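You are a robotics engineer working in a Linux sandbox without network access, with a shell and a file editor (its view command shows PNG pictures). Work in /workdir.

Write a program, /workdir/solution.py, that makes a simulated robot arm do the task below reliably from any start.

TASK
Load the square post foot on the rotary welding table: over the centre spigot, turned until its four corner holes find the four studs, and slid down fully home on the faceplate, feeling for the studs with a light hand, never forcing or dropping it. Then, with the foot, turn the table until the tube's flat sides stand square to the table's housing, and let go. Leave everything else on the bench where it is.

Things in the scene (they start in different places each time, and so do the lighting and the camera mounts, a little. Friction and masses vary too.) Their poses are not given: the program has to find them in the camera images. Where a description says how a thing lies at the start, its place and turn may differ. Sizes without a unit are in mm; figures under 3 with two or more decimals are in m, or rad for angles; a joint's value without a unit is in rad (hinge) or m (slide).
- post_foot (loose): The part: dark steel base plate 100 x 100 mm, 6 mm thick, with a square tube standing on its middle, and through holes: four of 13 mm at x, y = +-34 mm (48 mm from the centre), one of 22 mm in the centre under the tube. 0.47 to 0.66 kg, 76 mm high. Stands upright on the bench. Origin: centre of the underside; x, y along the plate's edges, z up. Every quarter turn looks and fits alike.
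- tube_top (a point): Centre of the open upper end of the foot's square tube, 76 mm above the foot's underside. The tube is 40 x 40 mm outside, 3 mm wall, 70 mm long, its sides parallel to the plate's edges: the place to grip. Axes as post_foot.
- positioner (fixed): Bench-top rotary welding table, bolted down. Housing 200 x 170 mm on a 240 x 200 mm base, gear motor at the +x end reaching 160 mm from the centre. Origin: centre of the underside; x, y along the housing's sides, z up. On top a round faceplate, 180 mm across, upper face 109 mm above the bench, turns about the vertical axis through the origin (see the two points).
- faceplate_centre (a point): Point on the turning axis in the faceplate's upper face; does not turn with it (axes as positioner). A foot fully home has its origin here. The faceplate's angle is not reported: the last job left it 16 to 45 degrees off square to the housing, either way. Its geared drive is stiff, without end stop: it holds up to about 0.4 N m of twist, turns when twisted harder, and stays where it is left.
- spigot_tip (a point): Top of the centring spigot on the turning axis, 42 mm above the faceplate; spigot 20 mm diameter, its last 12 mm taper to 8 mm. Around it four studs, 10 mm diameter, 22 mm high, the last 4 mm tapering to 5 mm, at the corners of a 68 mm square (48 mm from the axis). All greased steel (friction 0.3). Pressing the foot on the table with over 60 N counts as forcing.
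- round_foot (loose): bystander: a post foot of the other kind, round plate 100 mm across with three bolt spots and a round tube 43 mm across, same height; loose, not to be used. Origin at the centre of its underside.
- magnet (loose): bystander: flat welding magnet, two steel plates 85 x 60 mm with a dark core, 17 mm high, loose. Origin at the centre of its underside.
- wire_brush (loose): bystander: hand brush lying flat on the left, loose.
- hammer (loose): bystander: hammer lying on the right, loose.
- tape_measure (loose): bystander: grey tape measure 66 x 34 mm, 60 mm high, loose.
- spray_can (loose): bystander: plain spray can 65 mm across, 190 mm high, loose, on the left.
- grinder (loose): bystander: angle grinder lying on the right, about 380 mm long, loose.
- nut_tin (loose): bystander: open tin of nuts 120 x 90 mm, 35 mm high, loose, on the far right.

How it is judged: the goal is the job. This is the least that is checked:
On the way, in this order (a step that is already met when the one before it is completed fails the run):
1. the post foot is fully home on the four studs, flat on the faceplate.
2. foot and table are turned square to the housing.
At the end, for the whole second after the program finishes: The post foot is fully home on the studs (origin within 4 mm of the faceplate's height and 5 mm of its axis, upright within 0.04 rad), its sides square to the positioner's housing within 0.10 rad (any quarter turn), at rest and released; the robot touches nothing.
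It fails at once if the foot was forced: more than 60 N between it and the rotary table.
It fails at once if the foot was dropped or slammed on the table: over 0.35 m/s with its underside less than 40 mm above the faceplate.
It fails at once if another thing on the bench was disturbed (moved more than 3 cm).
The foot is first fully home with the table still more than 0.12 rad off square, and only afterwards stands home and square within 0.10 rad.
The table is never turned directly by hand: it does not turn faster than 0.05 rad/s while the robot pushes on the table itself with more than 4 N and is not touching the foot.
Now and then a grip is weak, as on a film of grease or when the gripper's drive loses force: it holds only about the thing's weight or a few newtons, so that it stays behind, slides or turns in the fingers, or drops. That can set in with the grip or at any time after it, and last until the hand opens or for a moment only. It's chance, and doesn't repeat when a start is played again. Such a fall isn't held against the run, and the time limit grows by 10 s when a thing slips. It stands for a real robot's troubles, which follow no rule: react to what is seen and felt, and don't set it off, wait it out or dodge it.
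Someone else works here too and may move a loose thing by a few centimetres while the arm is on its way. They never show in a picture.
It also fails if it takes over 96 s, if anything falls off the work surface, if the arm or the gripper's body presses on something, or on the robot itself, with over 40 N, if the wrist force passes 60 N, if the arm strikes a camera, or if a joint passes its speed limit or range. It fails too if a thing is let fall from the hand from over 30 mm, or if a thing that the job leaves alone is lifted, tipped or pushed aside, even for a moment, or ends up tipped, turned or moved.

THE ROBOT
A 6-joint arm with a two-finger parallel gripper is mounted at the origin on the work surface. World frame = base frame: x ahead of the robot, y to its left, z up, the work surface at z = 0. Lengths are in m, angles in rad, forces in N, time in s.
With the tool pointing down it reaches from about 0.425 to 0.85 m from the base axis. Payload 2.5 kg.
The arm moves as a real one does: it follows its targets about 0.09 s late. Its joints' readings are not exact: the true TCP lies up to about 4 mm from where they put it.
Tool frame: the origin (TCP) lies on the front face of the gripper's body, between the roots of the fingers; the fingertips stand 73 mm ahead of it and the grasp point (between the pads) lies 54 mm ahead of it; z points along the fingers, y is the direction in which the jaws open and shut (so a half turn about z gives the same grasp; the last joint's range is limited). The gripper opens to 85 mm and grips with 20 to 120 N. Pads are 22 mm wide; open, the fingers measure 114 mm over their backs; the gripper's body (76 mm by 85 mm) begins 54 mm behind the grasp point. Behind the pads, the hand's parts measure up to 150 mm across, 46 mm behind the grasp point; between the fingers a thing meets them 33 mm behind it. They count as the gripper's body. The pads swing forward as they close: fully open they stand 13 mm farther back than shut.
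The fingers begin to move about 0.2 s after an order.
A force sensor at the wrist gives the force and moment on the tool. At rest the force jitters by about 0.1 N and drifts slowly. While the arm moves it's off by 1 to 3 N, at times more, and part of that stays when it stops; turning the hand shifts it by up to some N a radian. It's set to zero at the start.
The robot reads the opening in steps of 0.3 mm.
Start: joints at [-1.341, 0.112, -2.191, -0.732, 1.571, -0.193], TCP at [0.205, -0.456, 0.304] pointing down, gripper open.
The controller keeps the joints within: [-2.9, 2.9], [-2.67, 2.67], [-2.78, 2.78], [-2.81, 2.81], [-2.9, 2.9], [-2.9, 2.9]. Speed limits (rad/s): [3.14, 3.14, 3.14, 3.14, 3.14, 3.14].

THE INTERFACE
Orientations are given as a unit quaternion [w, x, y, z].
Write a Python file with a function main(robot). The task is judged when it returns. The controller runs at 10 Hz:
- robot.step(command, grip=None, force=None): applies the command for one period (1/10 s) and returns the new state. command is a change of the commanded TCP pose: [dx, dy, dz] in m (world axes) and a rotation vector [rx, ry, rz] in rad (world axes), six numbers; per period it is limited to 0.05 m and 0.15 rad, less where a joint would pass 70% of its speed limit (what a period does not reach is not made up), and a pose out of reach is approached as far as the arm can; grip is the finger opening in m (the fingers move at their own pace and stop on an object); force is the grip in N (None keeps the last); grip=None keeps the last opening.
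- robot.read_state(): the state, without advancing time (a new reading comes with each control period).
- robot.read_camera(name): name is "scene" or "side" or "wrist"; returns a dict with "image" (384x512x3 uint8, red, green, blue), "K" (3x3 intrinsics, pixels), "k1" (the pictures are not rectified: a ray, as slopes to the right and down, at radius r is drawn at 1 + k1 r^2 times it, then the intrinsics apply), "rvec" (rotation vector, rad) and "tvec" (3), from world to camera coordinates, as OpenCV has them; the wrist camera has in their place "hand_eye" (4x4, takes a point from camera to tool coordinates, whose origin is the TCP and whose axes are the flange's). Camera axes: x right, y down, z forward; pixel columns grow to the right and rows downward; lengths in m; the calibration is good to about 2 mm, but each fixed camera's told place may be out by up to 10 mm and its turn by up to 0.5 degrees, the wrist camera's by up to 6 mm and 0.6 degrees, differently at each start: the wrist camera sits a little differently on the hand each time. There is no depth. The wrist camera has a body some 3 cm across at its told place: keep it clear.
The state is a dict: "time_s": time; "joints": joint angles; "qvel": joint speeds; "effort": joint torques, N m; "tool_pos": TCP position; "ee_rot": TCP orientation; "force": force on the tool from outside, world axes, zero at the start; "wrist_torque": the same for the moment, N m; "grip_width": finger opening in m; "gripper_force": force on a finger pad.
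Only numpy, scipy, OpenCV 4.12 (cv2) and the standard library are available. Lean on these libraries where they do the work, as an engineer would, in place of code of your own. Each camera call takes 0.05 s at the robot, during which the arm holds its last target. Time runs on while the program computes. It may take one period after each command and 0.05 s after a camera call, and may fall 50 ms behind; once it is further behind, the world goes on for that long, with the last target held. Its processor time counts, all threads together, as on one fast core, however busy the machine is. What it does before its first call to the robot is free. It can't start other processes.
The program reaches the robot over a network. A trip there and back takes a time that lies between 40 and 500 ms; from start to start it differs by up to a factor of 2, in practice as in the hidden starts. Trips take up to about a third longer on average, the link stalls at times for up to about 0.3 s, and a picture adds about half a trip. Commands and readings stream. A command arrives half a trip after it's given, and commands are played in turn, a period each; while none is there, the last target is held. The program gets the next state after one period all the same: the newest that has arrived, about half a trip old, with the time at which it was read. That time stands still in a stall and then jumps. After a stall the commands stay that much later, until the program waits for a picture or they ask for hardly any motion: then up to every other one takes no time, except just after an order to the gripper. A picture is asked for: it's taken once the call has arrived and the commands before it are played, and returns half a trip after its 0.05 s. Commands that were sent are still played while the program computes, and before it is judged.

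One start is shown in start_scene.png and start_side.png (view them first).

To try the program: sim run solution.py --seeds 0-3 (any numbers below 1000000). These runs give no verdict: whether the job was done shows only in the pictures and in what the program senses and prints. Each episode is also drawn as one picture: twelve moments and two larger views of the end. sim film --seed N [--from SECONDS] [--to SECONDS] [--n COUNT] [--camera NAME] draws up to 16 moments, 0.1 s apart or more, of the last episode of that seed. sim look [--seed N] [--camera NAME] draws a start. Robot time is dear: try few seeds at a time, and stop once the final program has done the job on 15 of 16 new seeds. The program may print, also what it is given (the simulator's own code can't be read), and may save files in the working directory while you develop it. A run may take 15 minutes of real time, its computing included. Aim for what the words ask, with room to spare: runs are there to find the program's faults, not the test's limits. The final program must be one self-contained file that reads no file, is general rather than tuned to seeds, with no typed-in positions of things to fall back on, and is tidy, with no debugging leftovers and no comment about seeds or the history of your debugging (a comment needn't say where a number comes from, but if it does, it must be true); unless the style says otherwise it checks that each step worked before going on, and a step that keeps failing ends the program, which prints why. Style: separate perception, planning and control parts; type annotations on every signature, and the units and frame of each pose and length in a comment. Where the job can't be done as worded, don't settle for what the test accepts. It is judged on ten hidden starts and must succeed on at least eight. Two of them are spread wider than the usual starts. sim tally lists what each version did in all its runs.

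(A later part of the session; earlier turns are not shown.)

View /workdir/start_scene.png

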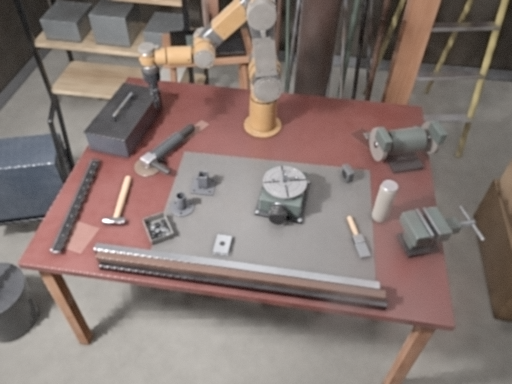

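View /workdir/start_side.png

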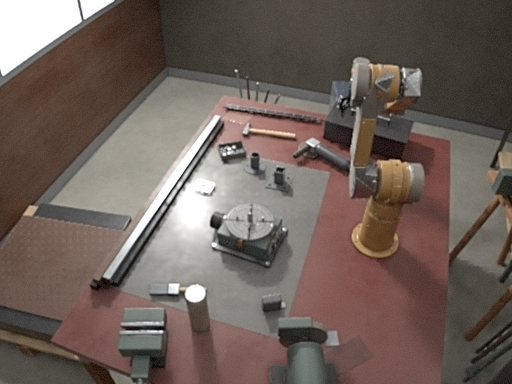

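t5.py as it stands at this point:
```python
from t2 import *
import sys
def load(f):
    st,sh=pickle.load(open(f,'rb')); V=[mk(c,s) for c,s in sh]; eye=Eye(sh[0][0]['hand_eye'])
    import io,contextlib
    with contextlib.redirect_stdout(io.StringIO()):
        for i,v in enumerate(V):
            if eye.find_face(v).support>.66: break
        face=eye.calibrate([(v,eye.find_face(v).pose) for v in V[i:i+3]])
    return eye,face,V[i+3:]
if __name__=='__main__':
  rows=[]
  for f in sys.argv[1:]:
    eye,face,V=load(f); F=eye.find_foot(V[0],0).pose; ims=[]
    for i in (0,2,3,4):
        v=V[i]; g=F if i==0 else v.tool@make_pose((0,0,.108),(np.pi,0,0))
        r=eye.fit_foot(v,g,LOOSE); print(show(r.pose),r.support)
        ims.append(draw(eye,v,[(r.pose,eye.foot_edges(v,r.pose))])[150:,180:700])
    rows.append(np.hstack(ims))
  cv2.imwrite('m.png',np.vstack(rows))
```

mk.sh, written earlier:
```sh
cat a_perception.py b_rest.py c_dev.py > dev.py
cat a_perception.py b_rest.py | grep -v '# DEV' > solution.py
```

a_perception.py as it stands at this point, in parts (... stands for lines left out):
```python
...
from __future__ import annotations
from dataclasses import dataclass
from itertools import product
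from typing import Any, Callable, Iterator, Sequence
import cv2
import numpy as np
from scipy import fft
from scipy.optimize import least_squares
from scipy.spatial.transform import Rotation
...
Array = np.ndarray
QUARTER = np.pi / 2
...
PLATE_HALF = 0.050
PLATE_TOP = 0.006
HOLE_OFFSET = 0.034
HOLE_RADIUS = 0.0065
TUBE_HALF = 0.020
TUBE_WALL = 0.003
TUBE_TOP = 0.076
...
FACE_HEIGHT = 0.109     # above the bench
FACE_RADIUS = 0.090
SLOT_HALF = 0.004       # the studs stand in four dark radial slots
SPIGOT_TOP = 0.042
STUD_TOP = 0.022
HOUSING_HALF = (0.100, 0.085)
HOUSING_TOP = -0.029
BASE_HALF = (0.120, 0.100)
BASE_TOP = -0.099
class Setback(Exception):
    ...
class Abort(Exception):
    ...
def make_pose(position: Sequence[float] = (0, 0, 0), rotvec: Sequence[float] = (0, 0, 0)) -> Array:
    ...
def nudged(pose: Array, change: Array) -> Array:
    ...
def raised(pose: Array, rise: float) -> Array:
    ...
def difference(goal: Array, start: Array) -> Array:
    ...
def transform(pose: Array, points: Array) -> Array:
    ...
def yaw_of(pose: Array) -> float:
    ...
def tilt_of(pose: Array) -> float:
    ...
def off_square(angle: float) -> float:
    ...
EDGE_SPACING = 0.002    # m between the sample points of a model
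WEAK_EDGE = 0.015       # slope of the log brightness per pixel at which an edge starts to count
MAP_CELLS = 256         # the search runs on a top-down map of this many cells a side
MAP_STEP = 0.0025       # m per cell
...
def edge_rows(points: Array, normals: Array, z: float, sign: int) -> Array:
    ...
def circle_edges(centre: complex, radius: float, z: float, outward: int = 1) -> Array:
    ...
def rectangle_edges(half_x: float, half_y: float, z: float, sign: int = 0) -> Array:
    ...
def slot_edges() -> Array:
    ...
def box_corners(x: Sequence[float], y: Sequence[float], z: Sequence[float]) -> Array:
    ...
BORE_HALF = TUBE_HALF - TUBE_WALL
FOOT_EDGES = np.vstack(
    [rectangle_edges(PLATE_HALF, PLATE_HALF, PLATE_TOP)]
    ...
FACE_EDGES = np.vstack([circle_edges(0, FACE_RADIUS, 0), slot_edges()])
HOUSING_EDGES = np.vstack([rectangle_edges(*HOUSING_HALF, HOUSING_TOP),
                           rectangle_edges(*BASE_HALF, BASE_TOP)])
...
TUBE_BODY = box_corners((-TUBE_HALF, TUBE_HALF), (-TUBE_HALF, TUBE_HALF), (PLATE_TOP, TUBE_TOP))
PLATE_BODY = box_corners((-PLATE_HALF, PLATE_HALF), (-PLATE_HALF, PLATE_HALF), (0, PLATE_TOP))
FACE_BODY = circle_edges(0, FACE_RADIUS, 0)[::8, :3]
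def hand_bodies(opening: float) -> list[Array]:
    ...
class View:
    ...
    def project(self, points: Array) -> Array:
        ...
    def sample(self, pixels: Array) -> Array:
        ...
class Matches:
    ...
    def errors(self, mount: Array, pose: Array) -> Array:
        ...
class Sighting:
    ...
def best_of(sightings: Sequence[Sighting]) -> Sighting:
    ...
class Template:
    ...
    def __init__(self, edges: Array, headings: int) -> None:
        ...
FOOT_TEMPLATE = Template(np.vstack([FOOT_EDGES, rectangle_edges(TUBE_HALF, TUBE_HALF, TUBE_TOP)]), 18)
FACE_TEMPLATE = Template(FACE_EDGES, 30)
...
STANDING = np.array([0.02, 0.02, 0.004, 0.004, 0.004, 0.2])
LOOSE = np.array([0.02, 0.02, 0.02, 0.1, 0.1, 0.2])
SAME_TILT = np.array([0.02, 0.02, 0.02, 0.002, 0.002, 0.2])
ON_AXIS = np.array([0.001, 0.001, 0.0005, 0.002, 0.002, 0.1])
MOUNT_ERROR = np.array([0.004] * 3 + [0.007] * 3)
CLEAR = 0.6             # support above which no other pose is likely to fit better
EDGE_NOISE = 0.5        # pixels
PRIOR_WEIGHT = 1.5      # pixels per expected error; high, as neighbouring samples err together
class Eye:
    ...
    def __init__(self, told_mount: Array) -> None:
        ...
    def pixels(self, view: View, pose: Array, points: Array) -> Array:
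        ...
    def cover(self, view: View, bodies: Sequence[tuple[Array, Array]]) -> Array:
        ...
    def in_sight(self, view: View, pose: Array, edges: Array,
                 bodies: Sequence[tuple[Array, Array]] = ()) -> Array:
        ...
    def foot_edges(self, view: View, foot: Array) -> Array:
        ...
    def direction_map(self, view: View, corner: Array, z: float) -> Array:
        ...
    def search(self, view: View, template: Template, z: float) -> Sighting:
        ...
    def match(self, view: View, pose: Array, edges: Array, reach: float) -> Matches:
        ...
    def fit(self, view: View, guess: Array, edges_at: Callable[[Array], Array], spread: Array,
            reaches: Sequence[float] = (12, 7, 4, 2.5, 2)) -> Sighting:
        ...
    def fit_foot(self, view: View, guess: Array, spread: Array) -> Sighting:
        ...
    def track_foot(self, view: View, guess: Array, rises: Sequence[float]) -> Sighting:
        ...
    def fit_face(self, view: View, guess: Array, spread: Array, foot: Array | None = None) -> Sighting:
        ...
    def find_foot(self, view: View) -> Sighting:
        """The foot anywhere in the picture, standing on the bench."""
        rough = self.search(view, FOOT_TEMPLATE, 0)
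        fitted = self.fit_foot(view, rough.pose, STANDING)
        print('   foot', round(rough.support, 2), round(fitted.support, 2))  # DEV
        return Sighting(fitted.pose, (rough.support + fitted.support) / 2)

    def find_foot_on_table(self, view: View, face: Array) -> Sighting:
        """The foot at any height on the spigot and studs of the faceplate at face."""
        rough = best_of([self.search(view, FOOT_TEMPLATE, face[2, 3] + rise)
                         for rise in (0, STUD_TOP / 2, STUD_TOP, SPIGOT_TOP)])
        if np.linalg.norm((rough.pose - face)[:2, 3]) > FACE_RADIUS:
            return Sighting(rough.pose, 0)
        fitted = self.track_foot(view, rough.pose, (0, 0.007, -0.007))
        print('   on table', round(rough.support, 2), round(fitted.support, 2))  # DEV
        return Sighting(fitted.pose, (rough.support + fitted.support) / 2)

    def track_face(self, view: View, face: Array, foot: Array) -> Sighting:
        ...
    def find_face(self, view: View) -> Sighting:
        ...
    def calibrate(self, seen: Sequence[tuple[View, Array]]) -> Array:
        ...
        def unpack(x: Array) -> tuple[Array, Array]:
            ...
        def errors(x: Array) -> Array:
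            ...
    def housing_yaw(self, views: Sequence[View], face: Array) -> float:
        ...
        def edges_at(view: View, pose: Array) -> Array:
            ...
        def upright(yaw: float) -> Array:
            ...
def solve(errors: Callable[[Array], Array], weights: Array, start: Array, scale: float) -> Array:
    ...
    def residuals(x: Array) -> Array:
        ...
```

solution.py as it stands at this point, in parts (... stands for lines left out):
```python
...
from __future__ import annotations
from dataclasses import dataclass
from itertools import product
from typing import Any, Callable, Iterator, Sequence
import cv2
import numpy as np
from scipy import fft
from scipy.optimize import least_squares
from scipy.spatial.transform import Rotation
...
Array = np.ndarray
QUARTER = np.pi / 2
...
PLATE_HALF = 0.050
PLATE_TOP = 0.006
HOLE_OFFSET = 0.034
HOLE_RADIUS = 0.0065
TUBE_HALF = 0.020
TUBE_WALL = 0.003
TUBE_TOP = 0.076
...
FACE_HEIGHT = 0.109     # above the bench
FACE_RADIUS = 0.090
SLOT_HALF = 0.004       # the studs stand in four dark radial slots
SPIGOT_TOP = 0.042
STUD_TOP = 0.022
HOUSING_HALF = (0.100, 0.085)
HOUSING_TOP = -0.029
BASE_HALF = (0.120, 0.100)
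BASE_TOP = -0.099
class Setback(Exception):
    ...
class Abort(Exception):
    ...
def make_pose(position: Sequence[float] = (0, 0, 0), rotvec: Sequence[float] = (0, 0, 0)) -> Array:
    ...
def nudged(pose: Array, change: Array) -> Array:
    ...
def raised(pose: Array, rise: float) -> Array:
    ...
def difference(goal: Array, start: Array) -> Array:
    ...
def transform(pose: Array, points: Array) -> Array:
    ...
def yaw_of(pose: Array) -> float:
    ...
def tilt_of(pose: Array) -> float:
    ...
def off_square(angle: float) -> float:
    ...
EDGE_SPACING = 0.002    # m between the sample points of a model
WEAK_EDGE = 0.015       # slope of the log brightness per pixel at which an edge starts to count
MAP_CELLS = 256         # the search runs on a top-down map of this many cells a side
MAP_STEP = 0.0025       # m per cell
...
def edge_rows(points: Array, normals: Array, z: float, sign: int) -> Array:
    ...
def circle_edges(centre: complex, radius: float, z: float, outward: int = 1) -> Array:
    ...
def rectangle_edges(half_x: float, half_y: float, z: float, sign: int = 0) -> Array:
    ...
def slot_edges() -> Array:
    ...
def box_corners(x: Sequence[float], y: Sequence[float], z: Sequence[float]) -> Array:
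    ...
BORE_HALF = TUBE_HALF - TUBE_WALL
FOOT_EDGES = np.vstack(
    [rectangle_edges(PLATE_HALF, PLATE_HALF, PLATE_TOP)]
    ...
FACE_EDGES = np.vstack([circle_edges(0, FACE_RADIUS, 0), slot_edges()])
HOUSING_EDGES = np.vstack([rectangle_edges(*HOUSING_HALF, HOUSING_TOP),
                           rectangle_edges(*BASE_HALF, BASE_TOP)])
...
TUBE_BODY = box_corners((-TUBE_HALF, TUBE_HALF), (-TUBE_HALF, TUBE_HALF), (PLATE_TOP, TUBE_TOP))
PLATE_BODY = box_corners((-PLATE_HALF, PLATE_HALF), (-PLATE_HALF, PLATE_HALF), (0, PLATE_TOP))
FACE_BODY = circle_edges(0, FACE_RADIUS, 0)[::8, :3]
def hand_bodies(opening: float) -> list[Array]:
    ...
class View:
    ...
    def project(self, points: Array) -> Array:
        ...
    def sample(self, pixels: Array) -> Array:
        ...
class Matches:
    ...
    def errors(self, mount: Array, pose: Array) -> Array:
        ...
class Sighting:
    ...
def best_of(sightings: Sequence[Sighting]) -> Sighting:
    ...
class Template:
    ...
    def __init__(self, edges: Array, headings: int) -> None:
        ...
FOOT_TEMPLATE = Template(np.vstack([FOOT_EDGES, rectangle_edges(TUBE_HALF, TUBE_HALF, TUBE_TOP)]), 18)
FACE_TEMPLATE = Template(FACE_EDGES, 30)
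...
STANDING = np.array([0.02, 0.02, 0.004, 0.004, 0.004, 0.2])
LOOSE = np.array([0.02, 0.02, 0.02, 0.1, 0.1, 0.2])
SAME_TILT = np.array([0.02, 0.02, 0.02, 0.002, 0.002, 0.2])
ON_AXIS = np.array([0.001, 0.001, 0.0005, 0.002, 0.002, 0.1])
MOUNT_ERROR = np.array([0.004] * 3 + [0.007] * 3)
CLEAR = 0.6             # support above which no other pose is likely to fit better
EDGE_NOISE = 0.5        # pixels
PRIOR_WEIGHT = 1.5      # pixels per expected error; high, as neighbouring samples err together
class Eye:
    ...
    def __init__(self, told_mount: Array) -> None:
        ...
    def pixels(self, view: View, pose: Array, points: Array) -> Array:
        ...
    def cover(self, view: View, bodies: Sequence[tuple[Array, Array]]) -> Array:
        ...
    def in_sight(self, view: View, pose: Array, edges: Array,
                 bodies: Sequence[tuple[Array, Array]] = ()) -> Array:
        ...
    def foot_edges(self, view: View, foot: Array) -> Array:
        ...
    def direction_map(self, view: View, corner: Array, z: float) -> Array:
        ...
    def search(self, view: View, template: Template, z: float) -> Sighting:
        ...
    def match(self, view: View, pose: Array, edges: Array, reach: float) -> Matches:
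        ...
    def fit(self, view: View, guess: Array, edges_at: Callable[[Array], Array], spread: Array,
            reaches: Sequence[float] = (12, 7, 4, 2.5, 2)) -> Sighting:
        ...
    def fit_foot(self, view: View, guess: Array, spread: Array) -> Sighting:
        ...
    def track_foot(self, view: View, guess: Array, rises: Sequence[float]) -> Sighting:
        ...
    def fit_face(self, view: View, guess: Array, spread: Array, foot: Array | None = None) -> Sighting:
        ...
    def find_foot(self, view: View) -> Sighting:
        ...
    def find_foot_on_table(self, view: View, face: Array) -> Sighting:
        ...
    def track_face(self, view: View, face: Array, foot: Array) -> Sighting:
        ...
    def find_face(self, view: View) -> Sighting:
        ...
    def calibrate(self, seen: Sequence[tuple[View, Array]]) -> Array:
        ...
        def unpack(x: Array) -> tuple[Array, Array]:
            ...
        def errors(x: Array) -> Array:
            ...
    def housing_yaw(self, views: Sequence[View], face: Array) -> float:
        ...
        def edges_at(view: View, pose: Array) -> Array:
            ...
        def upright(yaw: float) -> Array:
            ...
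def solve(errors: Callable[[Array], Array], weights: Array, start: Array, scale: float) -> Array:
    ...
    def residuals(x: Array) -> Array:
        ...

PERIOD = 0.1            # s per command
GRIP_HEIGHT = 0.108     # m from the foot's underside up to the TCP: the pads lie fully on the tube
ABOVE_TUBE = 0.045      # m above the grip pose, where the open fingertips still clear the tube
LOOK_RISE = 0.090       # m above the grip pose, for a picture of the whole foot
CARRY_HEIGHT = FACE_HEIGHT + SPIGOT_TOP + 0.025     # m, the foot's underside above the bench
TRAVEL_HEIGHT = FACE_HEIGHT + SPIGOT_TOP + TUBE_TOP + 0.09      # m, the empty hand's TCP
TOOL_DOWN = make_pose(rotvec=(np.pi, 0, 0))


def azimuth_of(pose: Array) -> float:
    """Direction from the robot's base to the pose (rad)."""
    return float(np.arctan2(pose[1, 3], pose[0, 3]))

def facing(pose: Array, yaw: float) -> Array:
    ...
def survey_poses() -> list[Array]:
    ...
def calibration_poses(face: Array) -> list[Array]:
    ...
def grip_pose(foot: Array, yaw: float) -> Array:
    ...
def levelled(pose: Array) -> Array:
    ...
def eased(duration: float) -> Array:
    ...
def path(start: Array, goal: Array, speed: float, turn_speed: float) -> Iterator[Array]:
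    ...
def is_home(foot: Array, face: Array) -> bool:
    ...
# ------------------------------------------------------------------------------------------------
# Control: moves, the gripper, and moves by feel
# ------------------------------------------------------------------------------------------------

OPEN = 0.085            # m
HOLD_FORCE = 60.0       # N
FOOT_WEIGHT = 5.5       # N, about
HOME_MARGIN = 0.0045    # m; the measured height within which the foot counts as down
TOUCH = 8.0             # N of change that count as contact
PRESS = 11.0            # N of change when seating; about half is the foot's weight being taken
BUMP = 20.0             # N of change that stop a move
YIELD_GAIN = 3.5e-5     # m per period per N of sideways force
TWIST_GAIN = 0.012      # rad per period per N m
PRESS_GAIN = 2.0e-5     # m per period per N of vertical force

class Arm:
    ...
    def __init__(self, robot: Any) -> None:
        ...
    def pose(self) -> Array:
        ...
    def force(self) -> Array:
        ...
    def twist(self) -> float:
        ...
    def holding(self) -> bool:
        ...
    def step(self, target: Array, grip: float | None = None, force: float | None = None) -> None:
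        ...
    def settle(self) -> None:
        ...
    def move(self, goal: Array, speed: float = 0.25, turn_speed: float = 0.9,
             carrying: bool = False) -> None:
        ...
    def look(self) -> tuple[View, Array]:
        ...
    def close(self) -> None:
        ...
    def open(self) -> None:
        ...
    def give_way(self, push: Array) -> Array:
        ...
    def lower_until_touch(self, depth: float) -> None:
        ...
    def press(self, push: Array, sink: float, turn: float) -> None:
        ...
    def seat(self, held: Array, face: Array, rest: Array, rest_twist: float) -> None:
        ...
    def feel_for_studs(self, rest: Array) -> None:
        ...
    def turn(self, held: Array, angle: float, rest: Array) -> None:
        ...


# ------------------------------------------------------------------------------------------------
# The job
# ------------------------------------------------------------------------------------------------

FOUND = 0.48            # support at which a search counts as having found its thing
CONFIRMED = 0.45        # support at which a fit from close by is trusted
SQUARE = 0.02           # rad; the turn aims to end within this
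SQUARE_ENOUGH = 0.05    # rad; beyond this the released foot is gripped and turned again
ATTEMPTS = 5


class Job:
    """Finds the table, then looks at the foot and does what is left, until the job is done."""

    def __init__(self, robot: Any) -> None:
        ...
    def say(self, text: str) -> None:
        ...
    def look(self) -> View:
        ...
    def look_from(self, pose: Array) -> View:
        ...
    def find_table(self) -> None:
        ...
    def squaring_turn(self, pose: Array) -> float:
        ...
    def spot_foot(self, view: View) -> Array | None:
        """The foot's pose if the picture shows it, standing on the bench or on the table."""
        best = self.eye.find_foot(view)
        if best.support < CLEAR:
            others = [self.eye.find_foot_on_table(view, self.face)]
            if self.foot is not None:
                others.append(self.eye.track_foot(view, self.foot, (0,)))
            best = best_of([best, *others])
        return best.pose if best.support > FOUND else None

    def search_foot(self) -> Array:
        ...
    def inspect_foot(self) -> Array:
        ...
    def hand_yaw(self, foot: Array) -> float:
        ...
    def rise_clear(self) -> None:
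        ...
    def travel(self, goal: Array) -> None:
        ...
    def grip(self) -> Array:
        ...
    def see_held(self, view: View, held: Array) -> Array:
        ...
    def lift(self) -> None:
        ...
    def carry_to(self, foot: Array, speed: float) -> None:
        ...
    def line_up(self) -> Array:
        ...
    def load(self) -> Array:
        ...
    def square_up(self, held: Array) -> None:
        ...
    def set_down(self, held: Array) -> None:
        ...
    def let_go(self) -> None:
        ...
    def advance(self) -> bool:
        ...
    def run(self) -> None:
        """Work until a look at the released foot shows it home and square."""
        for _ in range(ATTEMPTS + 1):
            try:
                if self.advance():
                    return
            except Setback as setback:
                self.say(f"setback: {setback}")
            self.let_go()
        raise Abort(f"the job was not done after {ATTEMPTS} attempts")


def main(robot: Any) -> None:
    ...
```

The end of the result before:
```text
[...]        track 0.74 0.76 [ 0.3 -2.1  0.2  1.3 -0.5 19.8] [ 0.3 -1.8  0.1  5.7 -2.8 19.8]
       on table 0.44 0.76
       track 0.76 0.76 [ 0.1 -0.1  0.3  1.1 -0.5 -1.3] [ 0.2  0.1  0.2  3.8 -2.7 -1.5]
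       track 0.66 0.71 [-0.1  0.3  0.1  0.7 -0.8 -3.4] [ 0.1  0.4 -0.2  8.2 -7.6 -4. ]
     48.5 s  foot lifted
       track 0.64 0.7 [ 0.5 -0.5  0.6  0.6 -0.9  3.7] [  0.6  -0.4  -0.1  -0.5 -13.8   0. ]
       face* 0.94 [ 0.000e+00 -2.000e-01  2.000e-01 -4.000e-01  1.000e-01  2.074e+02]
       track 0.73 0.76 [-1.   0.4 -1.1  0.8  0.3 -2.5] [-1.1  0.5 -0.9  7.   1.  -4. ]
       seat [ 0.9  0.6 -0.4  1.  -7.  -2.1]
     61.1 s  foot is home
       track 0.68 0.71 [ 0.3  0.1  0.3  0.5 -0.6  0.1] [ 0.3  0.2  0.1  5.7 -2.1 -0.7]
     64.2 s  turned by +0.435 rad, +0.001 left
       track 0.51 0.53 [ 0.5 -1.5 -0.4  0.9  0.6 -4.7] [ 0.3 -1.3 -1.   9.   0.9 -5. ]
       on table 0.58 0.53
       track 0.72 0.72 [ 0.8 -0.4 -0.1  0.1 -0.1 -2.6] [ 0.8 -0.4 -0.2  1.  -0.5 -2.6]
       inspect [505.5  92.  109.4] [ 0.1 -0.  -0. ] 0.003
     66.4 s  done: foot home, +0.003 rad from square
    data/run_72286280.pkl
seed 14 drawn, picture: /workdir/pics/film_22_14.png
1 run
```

```bash
cd /workdir; python3 - <<'E'
s=open('a_perception.py').read()
s=s.replace('''        fitted = self.track_foot(view, rough.pose, (0, 0.007, -0.007))
''','''        centred = make_pose(face[:3, 3], (0, 0, yaw_of(rough.pose)))
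        fitted = best_of([self.track_foot(view, centred, (0, STUD_TOP)),
                          self.track_foot(view, rough.pose, (0, -0.007))])
        fitted = best_of([fitted, self.track_foot(view, fitted.pose, (0,))])
''')
s=s.replace('''# DEV
        return Sighting(fitted.pose, (rough.support + fitted.support) / 2)

    def track_face''','''# DEV
        return fitted

    def track_face''')
open('a_perception.py','w').write(s)
E
sh mk.sh; cat > t8.py <<'E'
from t5 import *
import io,contextlib
np.set_printoptions(suppress=True,linewidth=200)
for f in sorted(glob.glob('data/run*')):
    eye,face,V=load(f)
    _,sh=pickle.load(open(f,'rb'))
    for tag,v in [('bare',mk(*sh[1])),('bare',mk(*sh[3]))]+[('foot',v) for v in V if v.opening>.06 and np.linalg.norm((v.tool-face)[:2,3])<.03]:
        with contextlib.redirect_stdout(io.StringIO()): t=time.process_time();r=eye.find_foot_on_table(v,face);t=time.process_time()-t; b=eye.find_foot(v)
        print(f,tag,round(r.support,2),round(b.support,2),((r.pose-face)[:3,3]*1e3).round(1),round(tilt_of(r.pose),3),round(t,2))
E
OMP_NUM_THREADS=1 python3 t8.py | sort -k2,2 -k3,3n
```

```text
data/run_253771.pkl bare 0 0.71 [ 282.5 -334.1    0. ] 0.0 0.21
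data/run_65264926.pkl bare 0 0.36 [ 183.9 -426.8    0. ] 0.0 0.23
data/run_67345574.pkl bare 0 0.39 [ 224.4 -609.4   11. ] 0.0 0.24
data/run_68257501.pkl bare 0 0.59 [ 205.5 -568.5   11. ] 0.0 0.21
data/run_69159721.pkl bare 0 0.32 [90.8 25.3 11. ] 0.0 0.21
data/run_69159721.pkl bare 0 0.74 [ 268.2 -534.9    0. ] 0.0 0.27
data/run_69446503.pkl bare 0 0.63 [ 201.2 -395.1   11. ] 0.0 0.21
data/run_70886047.pkl bare 0 0.22 [100.  -10.1   0. ] 0.0 0.21
data/run_70886047.pkl bare 0 0.68 [ -30.2 -276.     0. ] 0.0 0.27
data/run_71671031.pkl bare 0 0.66 [ 192.8 -446.1   22. ] 0.0 0.21
data/run_71986735.pkl bare 0 0.76 [  81.2 -488.8   42. ] 0.0 0.24
data/run_72352311.pkl bare 0 0.74 [ 201.3 -497.3    0. ] 0.0 0.23
data/run_72428265.pkl bare 0 0.78 [ 117.2 -395.3   22. ] 0.0 0.22
data/run_74196641.pkl bare 0 0.7 [ 117. -431.   11.] 0.0 0.22
data/run_73164378.pkl bare 0.28 0.28 [41.3 31.3  4.2] 0.218 1.4
data/run_72428265.pkl bare 0.29 0.3 [ 40.2   7.6 -14.5] 0.156 1.32
data/run_253771.pkl bare 0.3 0.28 [-18.  -44.6  -1.7] 0.104 1.3
data/run_74196641.pkl bare 0.33 0.64 [ 61.8  15.6 -19.9] 0.172 1.28
data/run_69446503.pkl bare 0.39 0.3 [ 47.  -29.    7.4] 0.377 1.29
data/run_72286280.pkl bare 0.4 0.34 [ 49.3 -31.8  13.8] 0.334 1.41
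data/run_67345574.pkl bare 0.41 0.29 [29.5 48.7 -8.8] 0.073 1.47
data/run_71986735.pkl bare 0.41 0.34 [ 46.1 -29.6  23.7] 0.111 1.4
data/run_71671031.pkl bare 0.42 0.24 [ 35.7 -49.6 -14.7] 0.253 1.38
data/run_72352311.pkl bare 0.42 0.37 [-59.2  18.7 -18.4] 0.271 1.35
data/run_65264926.pkl bare 0.44 0.25 [ 59.7  16.6 -28.7] 0.121 1.25
data/run_68257501.pkl bare 0.44 0.3 [46.8 35.2 14.1] 0.093 1.5
data/run_72286280.pkl bare 0.51 0.83 [ 58.9 -39.   21. ] 0.229 1.4
data/run_73164378.pkl bare 0.52 0.33 [ 38.1 -72.   21.4] 0.0 1.26
data/run_70886047.pkl foot 0.64 0.36 [0.5 0.4 0.6] 0.002 0.61
data/run_67345574.pkl foot 0.65 0.37 [-0.2  0.3  1. ] 0.001 0.64
data/run_72352311.pkl foot 0.65 0.37 [ 0.7 -0.3  1.8] 0.001 0.68
data/run_68257501.pkl foot 0.66 0.34 [0.4 0.1 0.7] 0.002 0.66
data/run_73164378.pkl foot 0.66 0.41 [-0.   0.   1.8] 0.0 0.63
data/run_253771.pkl foot 0.68 0.39 [0.4 0.  0.5] 0.0 0.62
data/run_72286280.pkl foot 0.69 0.34 [-0.  -0.3  0.4] 0.001 0.92
data/run_72428265.pkl foot 0.7 0.35 [-0.4  0.4  1.9] 0.0 0.64
data/run_65264926.pkl foot 0.72 0.35 [ 0.   0.5 -0.3] 0.0 0.67
data/run_69159721.pkl foot 0.72 0.42 [-0.   0.1 -0.9] 0.003 0.62
data/run_69446503.pkl foot 0.72 0.34 [-0.2  0.1  0.6] 0.0 0.84
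data/run_71671031.pkl foot 0.73 0.33 [-0.2  0.1  1.5] 0.0 0.63
data/run_71986735.pkl foot 0.73 0.39 [0.1 0.7 0.4] 0.0 0.59
data/run_72286280.pkl foot 0.73 0.36 [-0.  -0.2  0.7] 0.001 0.86
data/run_74196641.pkl foot 0.73 0.36 [ 0.2  0.6 -0.2] 0.0 0.63
data/run_72286280.pkl foot 0.76 0.32 [-0.   0.3  0.6] 0.001 0.6
data/run_72286280.pkl foot 0.77 0.35 [-0.1  0.4  0.2] 0.002 0.62
```

```bash
cd /workdir; python3 - <<'E'
s=open('b_rest.py').read()
s=s.replace("best = best_of([best, *others])","best = best_of([best, *(each for each in others if each.support > FITTED)])")
s=s.replace("CONFIRMED = 0.45        # support at which a fit from close by is trusted","FITTED = 0.56           # support at which a fit counts as the foot without a search's backing\nSTILL_HELD = 0.45       # support at which the foot, felt between the fingers, counts as seen")
s=s.replace("CONFIRMED","STILL_HELD")
s=s.replace("range(ATTEMPTS + 1)","range(ROUNDS)").replace("ATTEMPTS = 5","ROUNDS = 6").replace("was not done after {ATTEMPTS} attempts","was not seen to be done after {ROUNDS} rounds")
s=s.replace("HOME_MARGIN = 0.0045    # m; the measured height within which the foot counts as down\n","")
s=s.replace("TOOL_DOWN =","HOME_MARGIN = 0.0035    # m; the measured height within which the foot counts as down\nTOOL_DOWN =",1)
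open('b_rest.py','w').write(s)
import pickle,glob,numpy as np
for f in glob.glob('data/run*'):
    st,_=pickle.load(open(f,'rb'));q=np.array([s[3]['joints'] for s in st]);p=np.array([s[3]['tool_pos'] for s in st]);i=q[:,2].argmin()
    print(q.min(0).round(2),q.max(0).round(2),np.hypot(*p[i,:2]).round(3),p[i,2].round(3))
E
sh mk.sh; sed -n '/^# Planning/,$p' solution.py; awk 'length>104' solution.py
```

```text
[-1.34 -0.03 -2.29 -1.06  1.56 -1.09] [ 0.32  0.93 -1.58 -0.31  1.61  0.71] 0.5 0.215
[-1.34 -0.01 -2.2  -1.27  1.57 -1.04] [ 0.22  0.84 -1.51 -0.31  1.61  0.76] 0.497 0.3
[-1.34 -0.01 -2.33 -1.57  1.56 -1.06] [ 0.41  0.79 -1.69 -0.31  1.61  0.74] 0.503 0.152
[-1.34 -0.01 -2.2  -1.31  1.57 -1.24] [ 0.04  0.8  -1.69 -0.31  1.61  0.74] 0.497 0.3
[-1.34 -0.1  -2.53 -1.72  1.57 -1.28] [ 0.07  0.77 -1.69 -0.31  1.61  0.72] 0.436 0.192
[-1.34 -0.1  -2.53 -1.7   1.57 -1.07] [ 0.48  0.76 -1.69 -0.31  1.61  0.73] 0.437 0.199
[-1.34 -0.02 -2.28 -1.29  1.56 -1.09] [ 0.25  0.81 -1.69 -0.31  1.61  0.71] 0.505 0.218
[-1.34 -0.01 -2.2  -1.27  1.56 -1.07] [ 0.32  0.88 -1.69 -0.31  1.61  0.73] 0.497 0.3
[-1.34 -0.02 -2.26 -1.25  1.57 -1.09] [-0.    0.82 -1.69 -0.31  1.61  0.71] 0.511 0.216
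[-1.34 -0.01 -2.31 -1.54  1.57 -1.08] [ 0.07  0.83 -1.69 -0.31  1.61  0.72] 0.504 0.165
[-1.34 -0.01 -2.41 -1.58  1.56 -1.06] [ 0.04  0.76 -1.69 -0.31  1.61  0.74] 0.476 0.164
[-1.34 -0.01 -2.2  -1.05  1.56 -1.13] [ 0.14  0.94 -1.56 -0.31  1.61  0.72] 0.529 0.217
[-1.34 -0.01 -2.2  -1.38  1.57 -1.99] [ 0.22  0.78 -1.69 -0.31  1.65  0.74] 0.535 0.191
[-1.34 -0.13 -2.59 -1.78  1.57 -1.07] [ 0.08  0.78 -1.69 -0.31  1.61  0.73] 0.422 0.159
# Planning: where the tool has to be (all TCP poses in the world frame)
# ------------------------------------------------------------------------------------------------

PERIOD = 0.1            # s per command
GRIP_HEIGHT = 0.108     # m from the foot's underside up to the TCP: the pads lie fully on the tube
ABOVE_TUBE = 0.045      # m above the grip pose, where the open fingertips still clear the tube
LOOK_RISE = 0.090       # m above the grip pose, for a picture of the whole foot
CARRY_HEIGHT = FACE_HEIGHT + SPIGOT_TOP + 0.025     # m, the foot's underside above the bench
TRAVEL_HEIGHT = FACE_HEIGHT + SPIGOT_TOP + TUBE_TOP + 0.09      # m, the empty hand's TCP
HOME_MARGIN = 0.0035    # m; the measured height within which the foot counts as down
TOOL_DOWN = make_pose(rotvec=(np.pi, 0, 0))


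def azimuth_of(pose: Array) -> float:
    """Direction from the robot's base to the pose (rad)."""
    return float(np.arctan2(pose[1, 3], pose[0, 3]))


def facing(pose: Array, yaw: float) -> Array:
    """Of the four like quarter turns of a pose, the one whose heading is nearest yaw (rad)."""
    return pose @ make_pose(rotvec=(0, 0, QUARTER * round((yaw - yaw_of(pose)) / QUARTER)))


def survey_poses() -> list[Array]:
    """Poses from which the wrist camera covers the ring the arm reaches, the front part first."""
    outward = make_pose((0.56, 0, 0.52)) @ TOOL_DOWN @ make_pose(rotvec=(0, 0.2, 0))
    return [make_pose(rotvec=(0, 0, azimuth)) @ outward for azimuth in (-0.5, -0.05, 0.4, 0.85, -0.95)]


def calibration_poses(face: Array) -> list[Array]:
    """Poses above the faceplate with the hand turned both ways, which shows up mount errors."""
    return [make_pose((*face[:2, 3], FACE_HEIGHT + rise), (0, 0, azimuth_of(face) + turn)) @ TOOL_DOWN
            for rise, turn in ((0.26, 0.9), (0.22, -0.9))]


def grip_pose(foot: Array, yaw: float) -> Array:
    """Tool pose that grips the foot's tube, with the hand's heading near yaw (rad)."""
    return facing(foot, yaw) @ make_pose((0, 0, GRIP_HEIGHT)) @ TOOL_DOWN


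def levelled(pose: Array) -> Array:
    """The pose set upright on the spot."""
    return make_pose(pose[:3, 3], (0, 0, yaw_of(pose)))


def eased(duration: float) -> Array:
    """Fractions of the way after each period of a smooth move of about duration (s)."""
    count = max(2, int(np.ceil(duration / PERIOD)))
    return (1 - np.cos(np.pi * np.arange(1, count + 1) / count)) / 2


def path(start: Array, goal: Array, speed: float, turn_speed: float) -> Iterator[Array]:
    """Poses, one a period, on an arc around the base; speeds are means, in m/s and rad/s."""
    change = difference(goal, start)
    ends = np.array([[np.hypot(*pose[:2, 3]), azimuth_of(pose), pose[2, 3]] for pose in (start, goal)])
    duration = max(np.linalg.norm(change[:3]) / speed, np.linalg.norm(change[3:]) / turn_speed)
    for fraction in eased(duration):
        radius, azimuth, z = ends[0] + fraction * (ends[1] - ends[0])
        pose = nudged(start, fraction * change)
        pose[:3, 3] = radius * np.cos(azimuth), radius * np.sin(azimuth), z
        yield pose


def is_home(foot: Array, face: Array) -> bool:
    """Whether a foot at this pose lies flat on the faceplate, around the spigot."""
    offset = foot[:3, 3] - face[:3, 3]
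    return bool(np.hypot(*offset[:2]) < 0.004 and abs(offset[2]) < HOME_MARGIN and tilt_of(foot) < 0.035)


# ------------------------------------------------------------------------------------------------
# Control: moves, the gripper, and moves by feel
# ------------------------------------------------------------------------------------------------

OPEN = 0.085            # m
HOLD_FORCE = 60.0       # N
FOOT_WEIGHT = 5.5       # N, about
TOUCH = 8.0             # N of change that count as contact
PRESS = 11.0            # N of change when seating; about half is the foot's weight being taken
BUMP = 20.0             # N of change that stop a move
YIELD_GAIN = 3.5e-5     # m per period per N of sideways force
TWIST_GAIN = 0.012      # rad per period per N m
PRESS_GAIN = 2.0e-5     # m per period per N of vertical force


class Arm:
    """The robot, with a record of the commanded TCP pose."""

    def __init__(self, robot: Any) -> None:
        self.robot = robot
        self.state = robot.read_state()
        self.target = self.pose
        self.fresh = True       # False while the link stalls and the readings stand still

    @property
    def pose(self) -> Array:
        """The TCP pose last read."""
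        turn = Rotation.from_quat(np.roll(self.state["ee_rot"], -1))
        return make_pose(self.state["tool_pos"], turn.as_rotvec())

    @property
    def force(self) -> Array:
        """Force on the tool (N, world axes)."""
        return np.array(self.state["force"])

    @property
    def twist(self) -> float:
        """Moment on the tool about the vertical (N m)."""
        return float(self.state["wrist_torque"][2])

    @property
    def holding(self) -> bool:
        """Whether the fingers are stopped by something about as wide as the tube."""
        return 0.034 < self.state["grip_width"] < 0.058

    def step(self, target: Array, grip: float | None = None, force: float | None = None) -> None:
        """Command a TCP pose, and maybe an opening (m) and a grip force (N), for one period."""
        state = self.robot.step(difference(target, self.target), grip, force)
        self.fresh = state["time_s"] > self.state["time_s"]
        self.state, self.target = state, target

    def settle(self) -> None:
        """Wait until the readings show that the commands are played and the arm is still."""
        for count in range(15):
            self.step(self.target)
            lag = np.abs(difference(self.target, self.pose))
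            arrived = count >= 8 or (lag[:3].max() < 0.001 and lag[3:].max() < 0.003)
            if count >= 1 and arrived and np.abs(self.state["qvel"]).max() < 0.02:
                return

    def move(self, goal: Array, speed: float = 0.25, turn_speed: float = 0.9,
             carrying: bool = False) -> None:
        """Move through free space (m/s, rad/s); backs off and raises on a bump."""
        rest, behind = self.force, [self.target]
        for pose in path(self.target, goal, speed, turn_speed):
            self.step(pose)
            behind.append(pose)
            if np.linalg.norm(self.force - rest) > BUMP:
                for earlier in behind[-2:-9:-1]:
                    self.step(earlier)
                raise Setback("the hand bumped into something")
            if carrying and not self.holding:
                raise Setback("the foot slipped out of the fingers")

    def look(self) -> tuple[View, Array]:
        """A wrist picture taken at rest, and the camera's told pose in the tool frame."""
        self.settle()
        shot = self.robot.read_camera("wrist")
        self.state = self.robot.read_state()
        shade = np.log(shot["image"].astype(np.float32) + 20)
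        view = View(shade, np.array(shot["K"]), shot["k1"], self.pose, self.state["grip_width"])
        return view, np.array(shot["hand_eye"])

    def close(self) -> None:
        """Close the fingers on the tube."""
        self.step(self.target, 0.0, HOLD_FORCE)
        widths = []
        for _ in range(30):
            self.step(self.target)
            widths.append(self.state["grip_width"])
            if len(widths) > 3 and widths[-1] < 0.06 and np.ptp(widths[-4:]) < 0.0005:
                break
        if abs(widths[-1] - 2 * TUBE_HALF) > 0.005:
            raise Setback(f"the fingers closed to {widths[-1] * 1000:.0f} mm, not on the tube's flats")

    def open(self) -> None:
        """Open the fingers fully."""
        self.step(self.target, OPEN)
        for _ in range(30):
            if self.state["grip_width"] > OPEN - 0.005:
                return
            self.step(self.target)
        raise Abort("the fingers do not open")

    def give_way(self, push: Array) -> Array:
        """The level shift for this period (m, world axes) that eases a push on the tool (N)."""
        side = np.r_[push[:2], 0]
        size = np.linalg.norm(side)
        return side / max(size, 1e-9) * min(YIELD_GAIN * max(size - 2, 0), 0.0004)

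    def lower_until_touch(self, depth: float) -> None:
        """Lower the held foot gently until it rests on something, by at most depth (m)."""
        self.settle()
        rest = self.force
        for _ in range(int(depth / 0.0008)):
            if self.force[2] - rest[2] > TOUCH or not self.holding:
                break
            self.step(raised(self.target, -0.0008))
        self.step(self.pose)

    def press(self, push: Array, sink: float, turn: float) -> None:
        """One period of sinking (m) and turning (rad), held back by the push on the tool (N)."""
        if not self.holding:
            raise Setback("the foot slipped out of the fingers over the table")
        if push[2] > TOUCH / 2:
            sink = min(sink, PRESS_GAIN * (PRESS - push[2]))
        change = np.r_[self.give_way(push) - (0, 0, sink), 0, 0, turn]
        self.step(nudged(self.target, change) if self.fresh else self.target)

    def seat(self, held: Array, face: Array, rest: Array, rest_twist: float) -> None:
        """Lower the foot (pose held, tool frame) to the faceplate until it is pressed on something.

        rest (N, world axes) and rest_twist (N m) are the readings with the foot hanging free.
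        The hand gives way sideways and in twist, so that the tapers guide the foot.
        """
        pressed = 0
        for _ in range(150):
            push, twist = self.force - rest, self.twist - rest_twist
            height, ordered = ((pose @ held)[2, 3] - face[2, 3] for pose in (self.pose, self.target))
            if np.linalg.norm(push) > 1.5 * BUMP or height < -0.005:
                self.step(self.pose)
                return
            pressed = pressed + 1 if push[2] > TOUCH else 0
            if pressed >= (4 if height < HOME_MARGIN else 15):
                return
            near_tip = any(-0.005 < ordered - top < 0.003 for top in (STUD_TOP, SPIGOT_TOP))
            sink = 0.0005 if near_tip or ordered < 0.006 else 0.001
            self.press(push, sink, TWIST_GAIN * (twist - np.clip(twist, -0.08, 0.08)))

    def feel_for_studs(self, rest: Array) -> None:
        """Turn a foot that stands on the studs to and fro, ever wider, until it starts to sink.

        rest is the force (N, world axes) with the foot hanging free.
        """
        start = self.pose[2, 3]
        for turn in np.diff(0.003 * np.arange(80) * np.sin(np.arange(80) * np.pi / 20)):
            push = self.force - rest
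            if self.pose[2, 3] < start - 0.0012 or np.linalg.norm(push) > 1.5 * BUMP:
                return
            self.press(push, 0.0005, turn)

    def turn(self, held: Array, angle: float, rest: Array) -> None:
        """Turn the seated foot (pose held, tool frame) about its axis by angle (rad).

        The hand gives way to hold the force near rest (N, world axes).
        """
        for share in np.diff(np.r_[0, eased(max(abs(angle) / 0.25, 0.6))]):
            push = self.force - rest
            if np.linalg.norm(push) > 1.5 * BUMP:
                raise Setback("the table resists turning")
            shift = self.give_way(push) + (0, 0, PRESS_GAIN * push[2] * (push[2] > 0))
            foot = nudged(self.target @ held, np.r_[shift, 0, 0, share * angle])
            self.step(foot @ np.linalg.inv(held))


# ------------------------------------------------------------------------------------------------
# The job
# ------------------------------------------------------------------------------------------------

FOUND = 0.48            # support at which a search counts as having found its thing
FITTED = 0.56           # support at which a fit counts as the foot without a search's backing
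STILL_HELD = 0.45       # support at which the foot, felt between the fingers, counts as seen
SQUARE = 0.02           # rad; the turn aims to end within this
SQUARE_ENOUGH = 0.05    # rad; beyond this the released foot is gripped and turned again
ROUNDS = 6


class Job:
    """Finds the table, then looks at the foot and does what is left, until the job is done."""

    def __init__(self, robot: Any) -> None:
        self.arm = Arm(robot)
        self.eye: Eye | None = None
        self.face: Array | None = None      # faceplate pose; x and y along the studs' square
        self.housing_yaw = 0.0              # rad, world
        self.foot: Array | None = None      # where the foot last stood, or is expected to
        self.held: Array | None = None      # foot pose in the tool frame while the hand bears it
        self.unloaded = np.zeros(3)         # N, world axes: the force read with no load on the hand

    def say(self, text: str) -> None:
        """Print a line of progress."""
        print(f"{self.arm.state['time_s']:5.1f} s  {text}")

    def look(self) -> View:
        """A wrist picture from where the arm is headed."""
        view, told_mount = self.arm.look()
        self.eye = self.eye or Eye(told_mount)
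        return view

    def look_from(self, pose: Array) -> View:
        """Move the empty hand to a TCP pose and take a picture."""
        self.arm.move(pose)
        view = self.look()
        self.arm.target = view.tool
        return view

    def find_table(self) -> None:
        """Find the faceplate and the housing's heading, noting the foot if it is passed."""
        feet = []
        for pose in survey_poses():
            view = self.look_from(pose)
            feet.append(self.eye.find_foot(view))
            face = self.eye.find_face(view)
            if face.support > CLEAR:
                break
        else:
            raise Setback("the rotary table was not found")
        seen = [(view, face.pose)]
        for pose in calibration_poses(face.pose):
            view = self.look_from(pose)
            face = self.eye.find_face(view)
            if face.support < FOUND:
                raise Setback("the faceplate was not recognised from close by")
            seen.append((view, face.pose))
        pose = self.eye.calibrate(seen)
        self.housing_yaw = self.eye.housing_yaw([view for view, _ in seen], pose)
        self.face = pose
        foot = best_of(feet)
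        self.foot = foot.pose if foot.support > FOUND else None
        self.say(f"table at {pose[:2, 3].round(3)}, {self.squaring_turn(pose):+.2f} rad from square")

    def squaring_turn(self, pose: Array) -> float:
        """The smallest turn (rad) that sets a foot or the faceplate square to the housing."""
        return off_square(self.housing_yaw - yaw_of(pose))

    def spot_foot(self, view: View) -> Array | None:
        """The foot's pose if the picture shows it, standing on the bench or on the table."""
        best = self.eye.find_foot(view)
        if best.support < CLEAR:
            others = [self.eye.find_foot_on_table(view, self.face)]
            if self.foot is not None:
                others.append(self.eye.track_foot(view, self.foot, (0,)))
            best = best_of([best, *(each for each in others if each.support > FITTED)])
        return best.pose if best.support > FOUND else None

    def search_foot(self) -> Array:
        """Sweep the bench for the foot, beginning with the nearest viewpoint."""
        here = azimuth_of(self.arm.target)
        self.rise_clear()
        for pose in sorted(survey_poses(), key=lambda each: abs(azimuth_of(each) - here)):
            foot = self.spot_foot(self.look_from(pose))
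            if foot is not None:
                return foot
        raise Abort("no upright square foot is in sight")

    def inspect_foot(self) -> Array:
        """Go above the foot and measure its pose."""
        for _ in range(3):
            guess = self.foot = self.search_foot() if self.foot is None else self.foot
            above = raised(grip_pose(levelled(guess), self.hand_yaw(guess)), LOOK_RISE)
            self.travel(above)
            self.foot = self.spot_foot(self.look_from(above))
            if self.foot is not None and np.linalg.norm((self.foot - guess)[:3, 3]) < 0.05:
                return self.foot
        raise Setback("the foot could not be made out from close by")

    def hand_yaw(self, foot: Array) -> float:
        """A good heading for the hand at the foot (rad, world)."""
        yaw, azimuth = yaw_of(self.arm.target), azimuth_of(foot)
        to_table = (self.face - foot)[:3, 3]
        if to_table[2] > FACE_HEIGHT / 2 and np.hypot(*to_table[:2]) < 0.22:
            # On the bench beside the table: the hand's narrow side must face it.
            bearing = np.arctan2(to_table[1], to_table[0])
            return azimuth + (bearing - azimuth + QUARTER) % np.pi - QUARTER
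        there = np.linalg.norm((self.arm.target - foot)[:2, 3]) < 0.03
        return yaw if there and abs(yaw - azimuth) < 1.4 else azimuth

    def rise_clear(self) -> None:
        """Raise the empty hand until it can pass over the loaded table."""
        if self.arm.target[2, 3] < TRAVEL_HEIGHT - 0.005:
            self.arm.move(raised(self.arm.target, TRAVEL_HEIGHT - self.arm.target[2, 3]), 0.2)

    def travel(self, goal: Array) -> None:
        """Bring the empty hand over a TCP pose, clear of everything on the bench."""
        if np.linalg.norm((goal - self.arm.target)[:2, 3]) > 0.06:
            self.rise_clear()
            self.arm.move(raised(goal, max(0, TRAVEL_HEIGHT - goal[2, 3])))

    def grip(self) -> Array:
        """Grip the tube, making sure on the way that it is still there; returns the foot's pose."""
        for _ in range(3):
            before = self.foot
            ready = grip_pose(before, self.hand_yaw(before)) @ make_pose((0, 0, -ABOVE_TUBE))
            self.foot = self.spot_foot(self.look_from(ready))
            if self.foot is None:
                raise Setback("the foot is no longer where it was")
            if np.linalg.norm((self.foot - before)[:3, 3]) < 0.004:
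                break
        else:
            raise Setback("the foot does not keep still")
        foot = facing(levelled(self.foot) if tilt_of(self.foot) < 0.03 else self.foot, yaw_of(ready))
        self.arm.move(grip_pose(foot, yaw_of(foot)), speed=0.04)
        self.arm.settle()
        self.unloaded = self.arm.force
        self.arm.close()
        return foot

    def see_held(self, view: View, held: Array) -> Array:
        """The foot's pose in the tool frame, given what it last was."""
        seen = self.eye.track_foot(view, view.tool @ held, (0, 0.007, -0.008, -0.016, -0.024, -0.032))
        if seen.support < STILL_HELD or not self.arm.holding:
            raise Setback("the foot is not seen in the fingers")
        return np.linalg.solve(view.tool, seen.pose)

    def lift(self) -> None:
        """Grip the foot, raise it a little and check that it came along."""
        foot = self.grip()
        self.held = gripped = np.linalg.solve(self.arm.pose, foot)
        self.arm.move(raised(self.arm.target, 0.015), speed=0.04, carrying=True)
        self.held = self.see_held(self.look(), gripped)
        slip = difference(self.held, gripped)
        if abs(slip[2]) > 0.004 or np.linalg.norm(slip[3:5]) > 0.06:
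            raise Setback("the foot slid in the fingers as it was lifted")
        self.say("foot lifted")

    def carry_to(self, foot: Array, speed: float) -> None:
        """Move so that the held foot comes to a pose, at a mean speed (m/s)."""
        self.arm.move(foot @ np.linalg.inv(self.held), speed, carrying=True)

    def line_up(self) -> Array:
        """Bring the held foot just above the spigot, holes over studs; returns its home pose."""
        home = facing(self.face, azimuth_of(self.face) - self.squaring_turn(self.face) / 2)
        rise = CARRY_HEIGHT - (self.arm.target @ self.held)[2, 3]
        self.arm.move(raised(self.arm.target, rise), min(0.15, 0.02 + abs(rise)), carrying=True)
        self.carry_to(raised(home, CARRY_HEIGHT - FACE_HEIGHT), 0.2)
        view = self.look()
        self.held = self.see_held(view, self.held)
        face = self.eye.track_face(view, home, view.tool @ self.held)
        if face.support > CLEAR:
            home = self.face = levelled(face.pose)
        self.carry_to(raised(home, SPIGOT_TOP + 0.006), 0.03)
        self.arm.settle()
        return home

    def load(self) -> Array:
        """Seat the held foot on the table; returns its pose in the tool frame."""
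        for _ in range(3):
            home = self.line_up()
            rest, rest_twist = self.arm.force, self.arm.twist
            self.unloaded = rest + (0, 0, FOOT_WEIGHT)
            height = SPIGOT_TOP
            for _ in range(3):
                if abs(height - STUD_TOP) < 0.005:
                    self.arm.feel_for_studs(rest)
                self.arm.seat(self.held, home, rest, rest_twist)
                self.held = self.see_held(self.look(), self.held)
                foot = self.arm.pose @ self.held
                if is_home(foot, home):
                    self.say("foot is home")
                    held, self.held, self.foot = self.held, None, foot
                    return held
                height = foot[2, 3] - home[2, 3]
                self.say(f"foot stopped {height * 1000:.0f} mm above the faceplate")
                if height > STUD_TOP + 0.005:
                    break
        raise Setback("the foot will not go on the studs")

    def square_up(self, held: Array) -> None:
        """Turn foot (pose held, tool frame) and table until they are square to the housing."""
        for _ in range(3):
            angle = self.squaring_turn(self.arm.pose @ held)
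            if abs(angle) < SQUARE:
                return
            self.arm.turn(held, angle, self.unloaded + (0, 0, 2))
            self.foot = self.arm.target @ held
            held = self.see_held(self.look(), held)
            self.foot = self.arm.pose @ held
            self.say(f"turned by {angle:+.3f} rad, {self.squaring_turn(self.foot):+.3f} left")
            if abs(off_square(yaw_of(held))) > 0.1:
                raise Setback("the foot turned in the fingers")

    def set_down(self, held: Array) -> None:
        """Put the foot (pose held, tool frame) back where it stood, unless it is on the spigot."""
        arm = self.arm
        foot = arm.target @ held
        offset = (foot - self.face)[:3, 3]
        if np.hypot(*offset[:2]) < 0.01 and offset[2] < STUD_TOP + 0.005:
            self.foot = raised(foot, -offset[2])
        elif np.linalg.norm((foot - self.foot)[:3, 3]) > 0.04:
            arm.move(raised(arm.target, CARRY_HEIGHT - foot[2, 3]), 0.1, carrying=True)
            for height in (CARRY_HEIGHT, self.foot[2, 3] + 0.04):
                above = raised(self.foot, height - self.foot[2, 3])
                arm.move(above @ np.linalg.inv(held), 0.15, carrying=True)
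        arm.lower_until_touch((arm.target @ held - self.foot)[2, 3] + 0.002)

    def let_go(self) -> None:
        """Set down the foot if the hand still bears it, open the fingers and draw back."""
        arm, held, self.held = self.arm, self.held, None
        if held is not None and arm.holding:
            try:
                self.set_down(held)
            except Setback as setback:
                if arm.holding:
                    raise Abort(f"the foot cannot be set down: {setback}") from setback
        if arm.state["grip_width"] < OPEN - 0.005:
            arm.open()
        if held is not None and np.linalg.norm((arm.target @ held - self.foot)[:2, 3]) > 0.03:
            self.foot = None
        if self.foot is not None:
            rise = self.foot[2, 3] + GRIP_HEIGHT + LOOK_RISE - arm.target[2, 3]
            arm.move(raised(arm.target, max(rise, 0)), 0.12)

    def advance(self) -> bool:
        """Look at the foot and do what is left to do; returns True if nothing was."""
        if self.face is None:
            self.find_table()
        foot = self.inspect_foot()
        if not is_home(foot, self.face):
            self.lift()
            self.square_up(self.load())
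        elif abs(self.squaring_turn(foot)) > SQUARE_ENOUGH:
            foot = self.grip()
            self.square_up(self.see_held(self.look(), np.linalg.solve(self.arm.pose, foot)))
        else:
            self.say(f"done: foot home, {self.squaring_turn(foot):+.3f} rad from square")
            return True
        return False

    def run(self) -> None:
        """Work until a look at the released foot shows it home and square."""
        for _ in range(ROUNDS):
            try:
                if self.advance():
                    return
            except Setback as setback:
                self.say(f"setback: {setback}")
            self.let_go()
        raise Abort(f"the job was not seen to be done after {ROUNDS} rounds")


def main(robot: Any) -> None:
    """Do the job, or print why it could not be done."""
    job = Job(robot)
    try:
        job.run()
    except (Abort, Setback) as reason:
        job.say(f"giving up: {reason}")
        fits = [self.fit(view, guess, lambda pose: edges_at(view, pose), spread, (3, 2)) for view in views]
    return bool(np.hypot(*offset[:2]) < 0.004 and abs(offset[2]) < HOME_MARGIN and tilt_of(foot) < 0.035)
```

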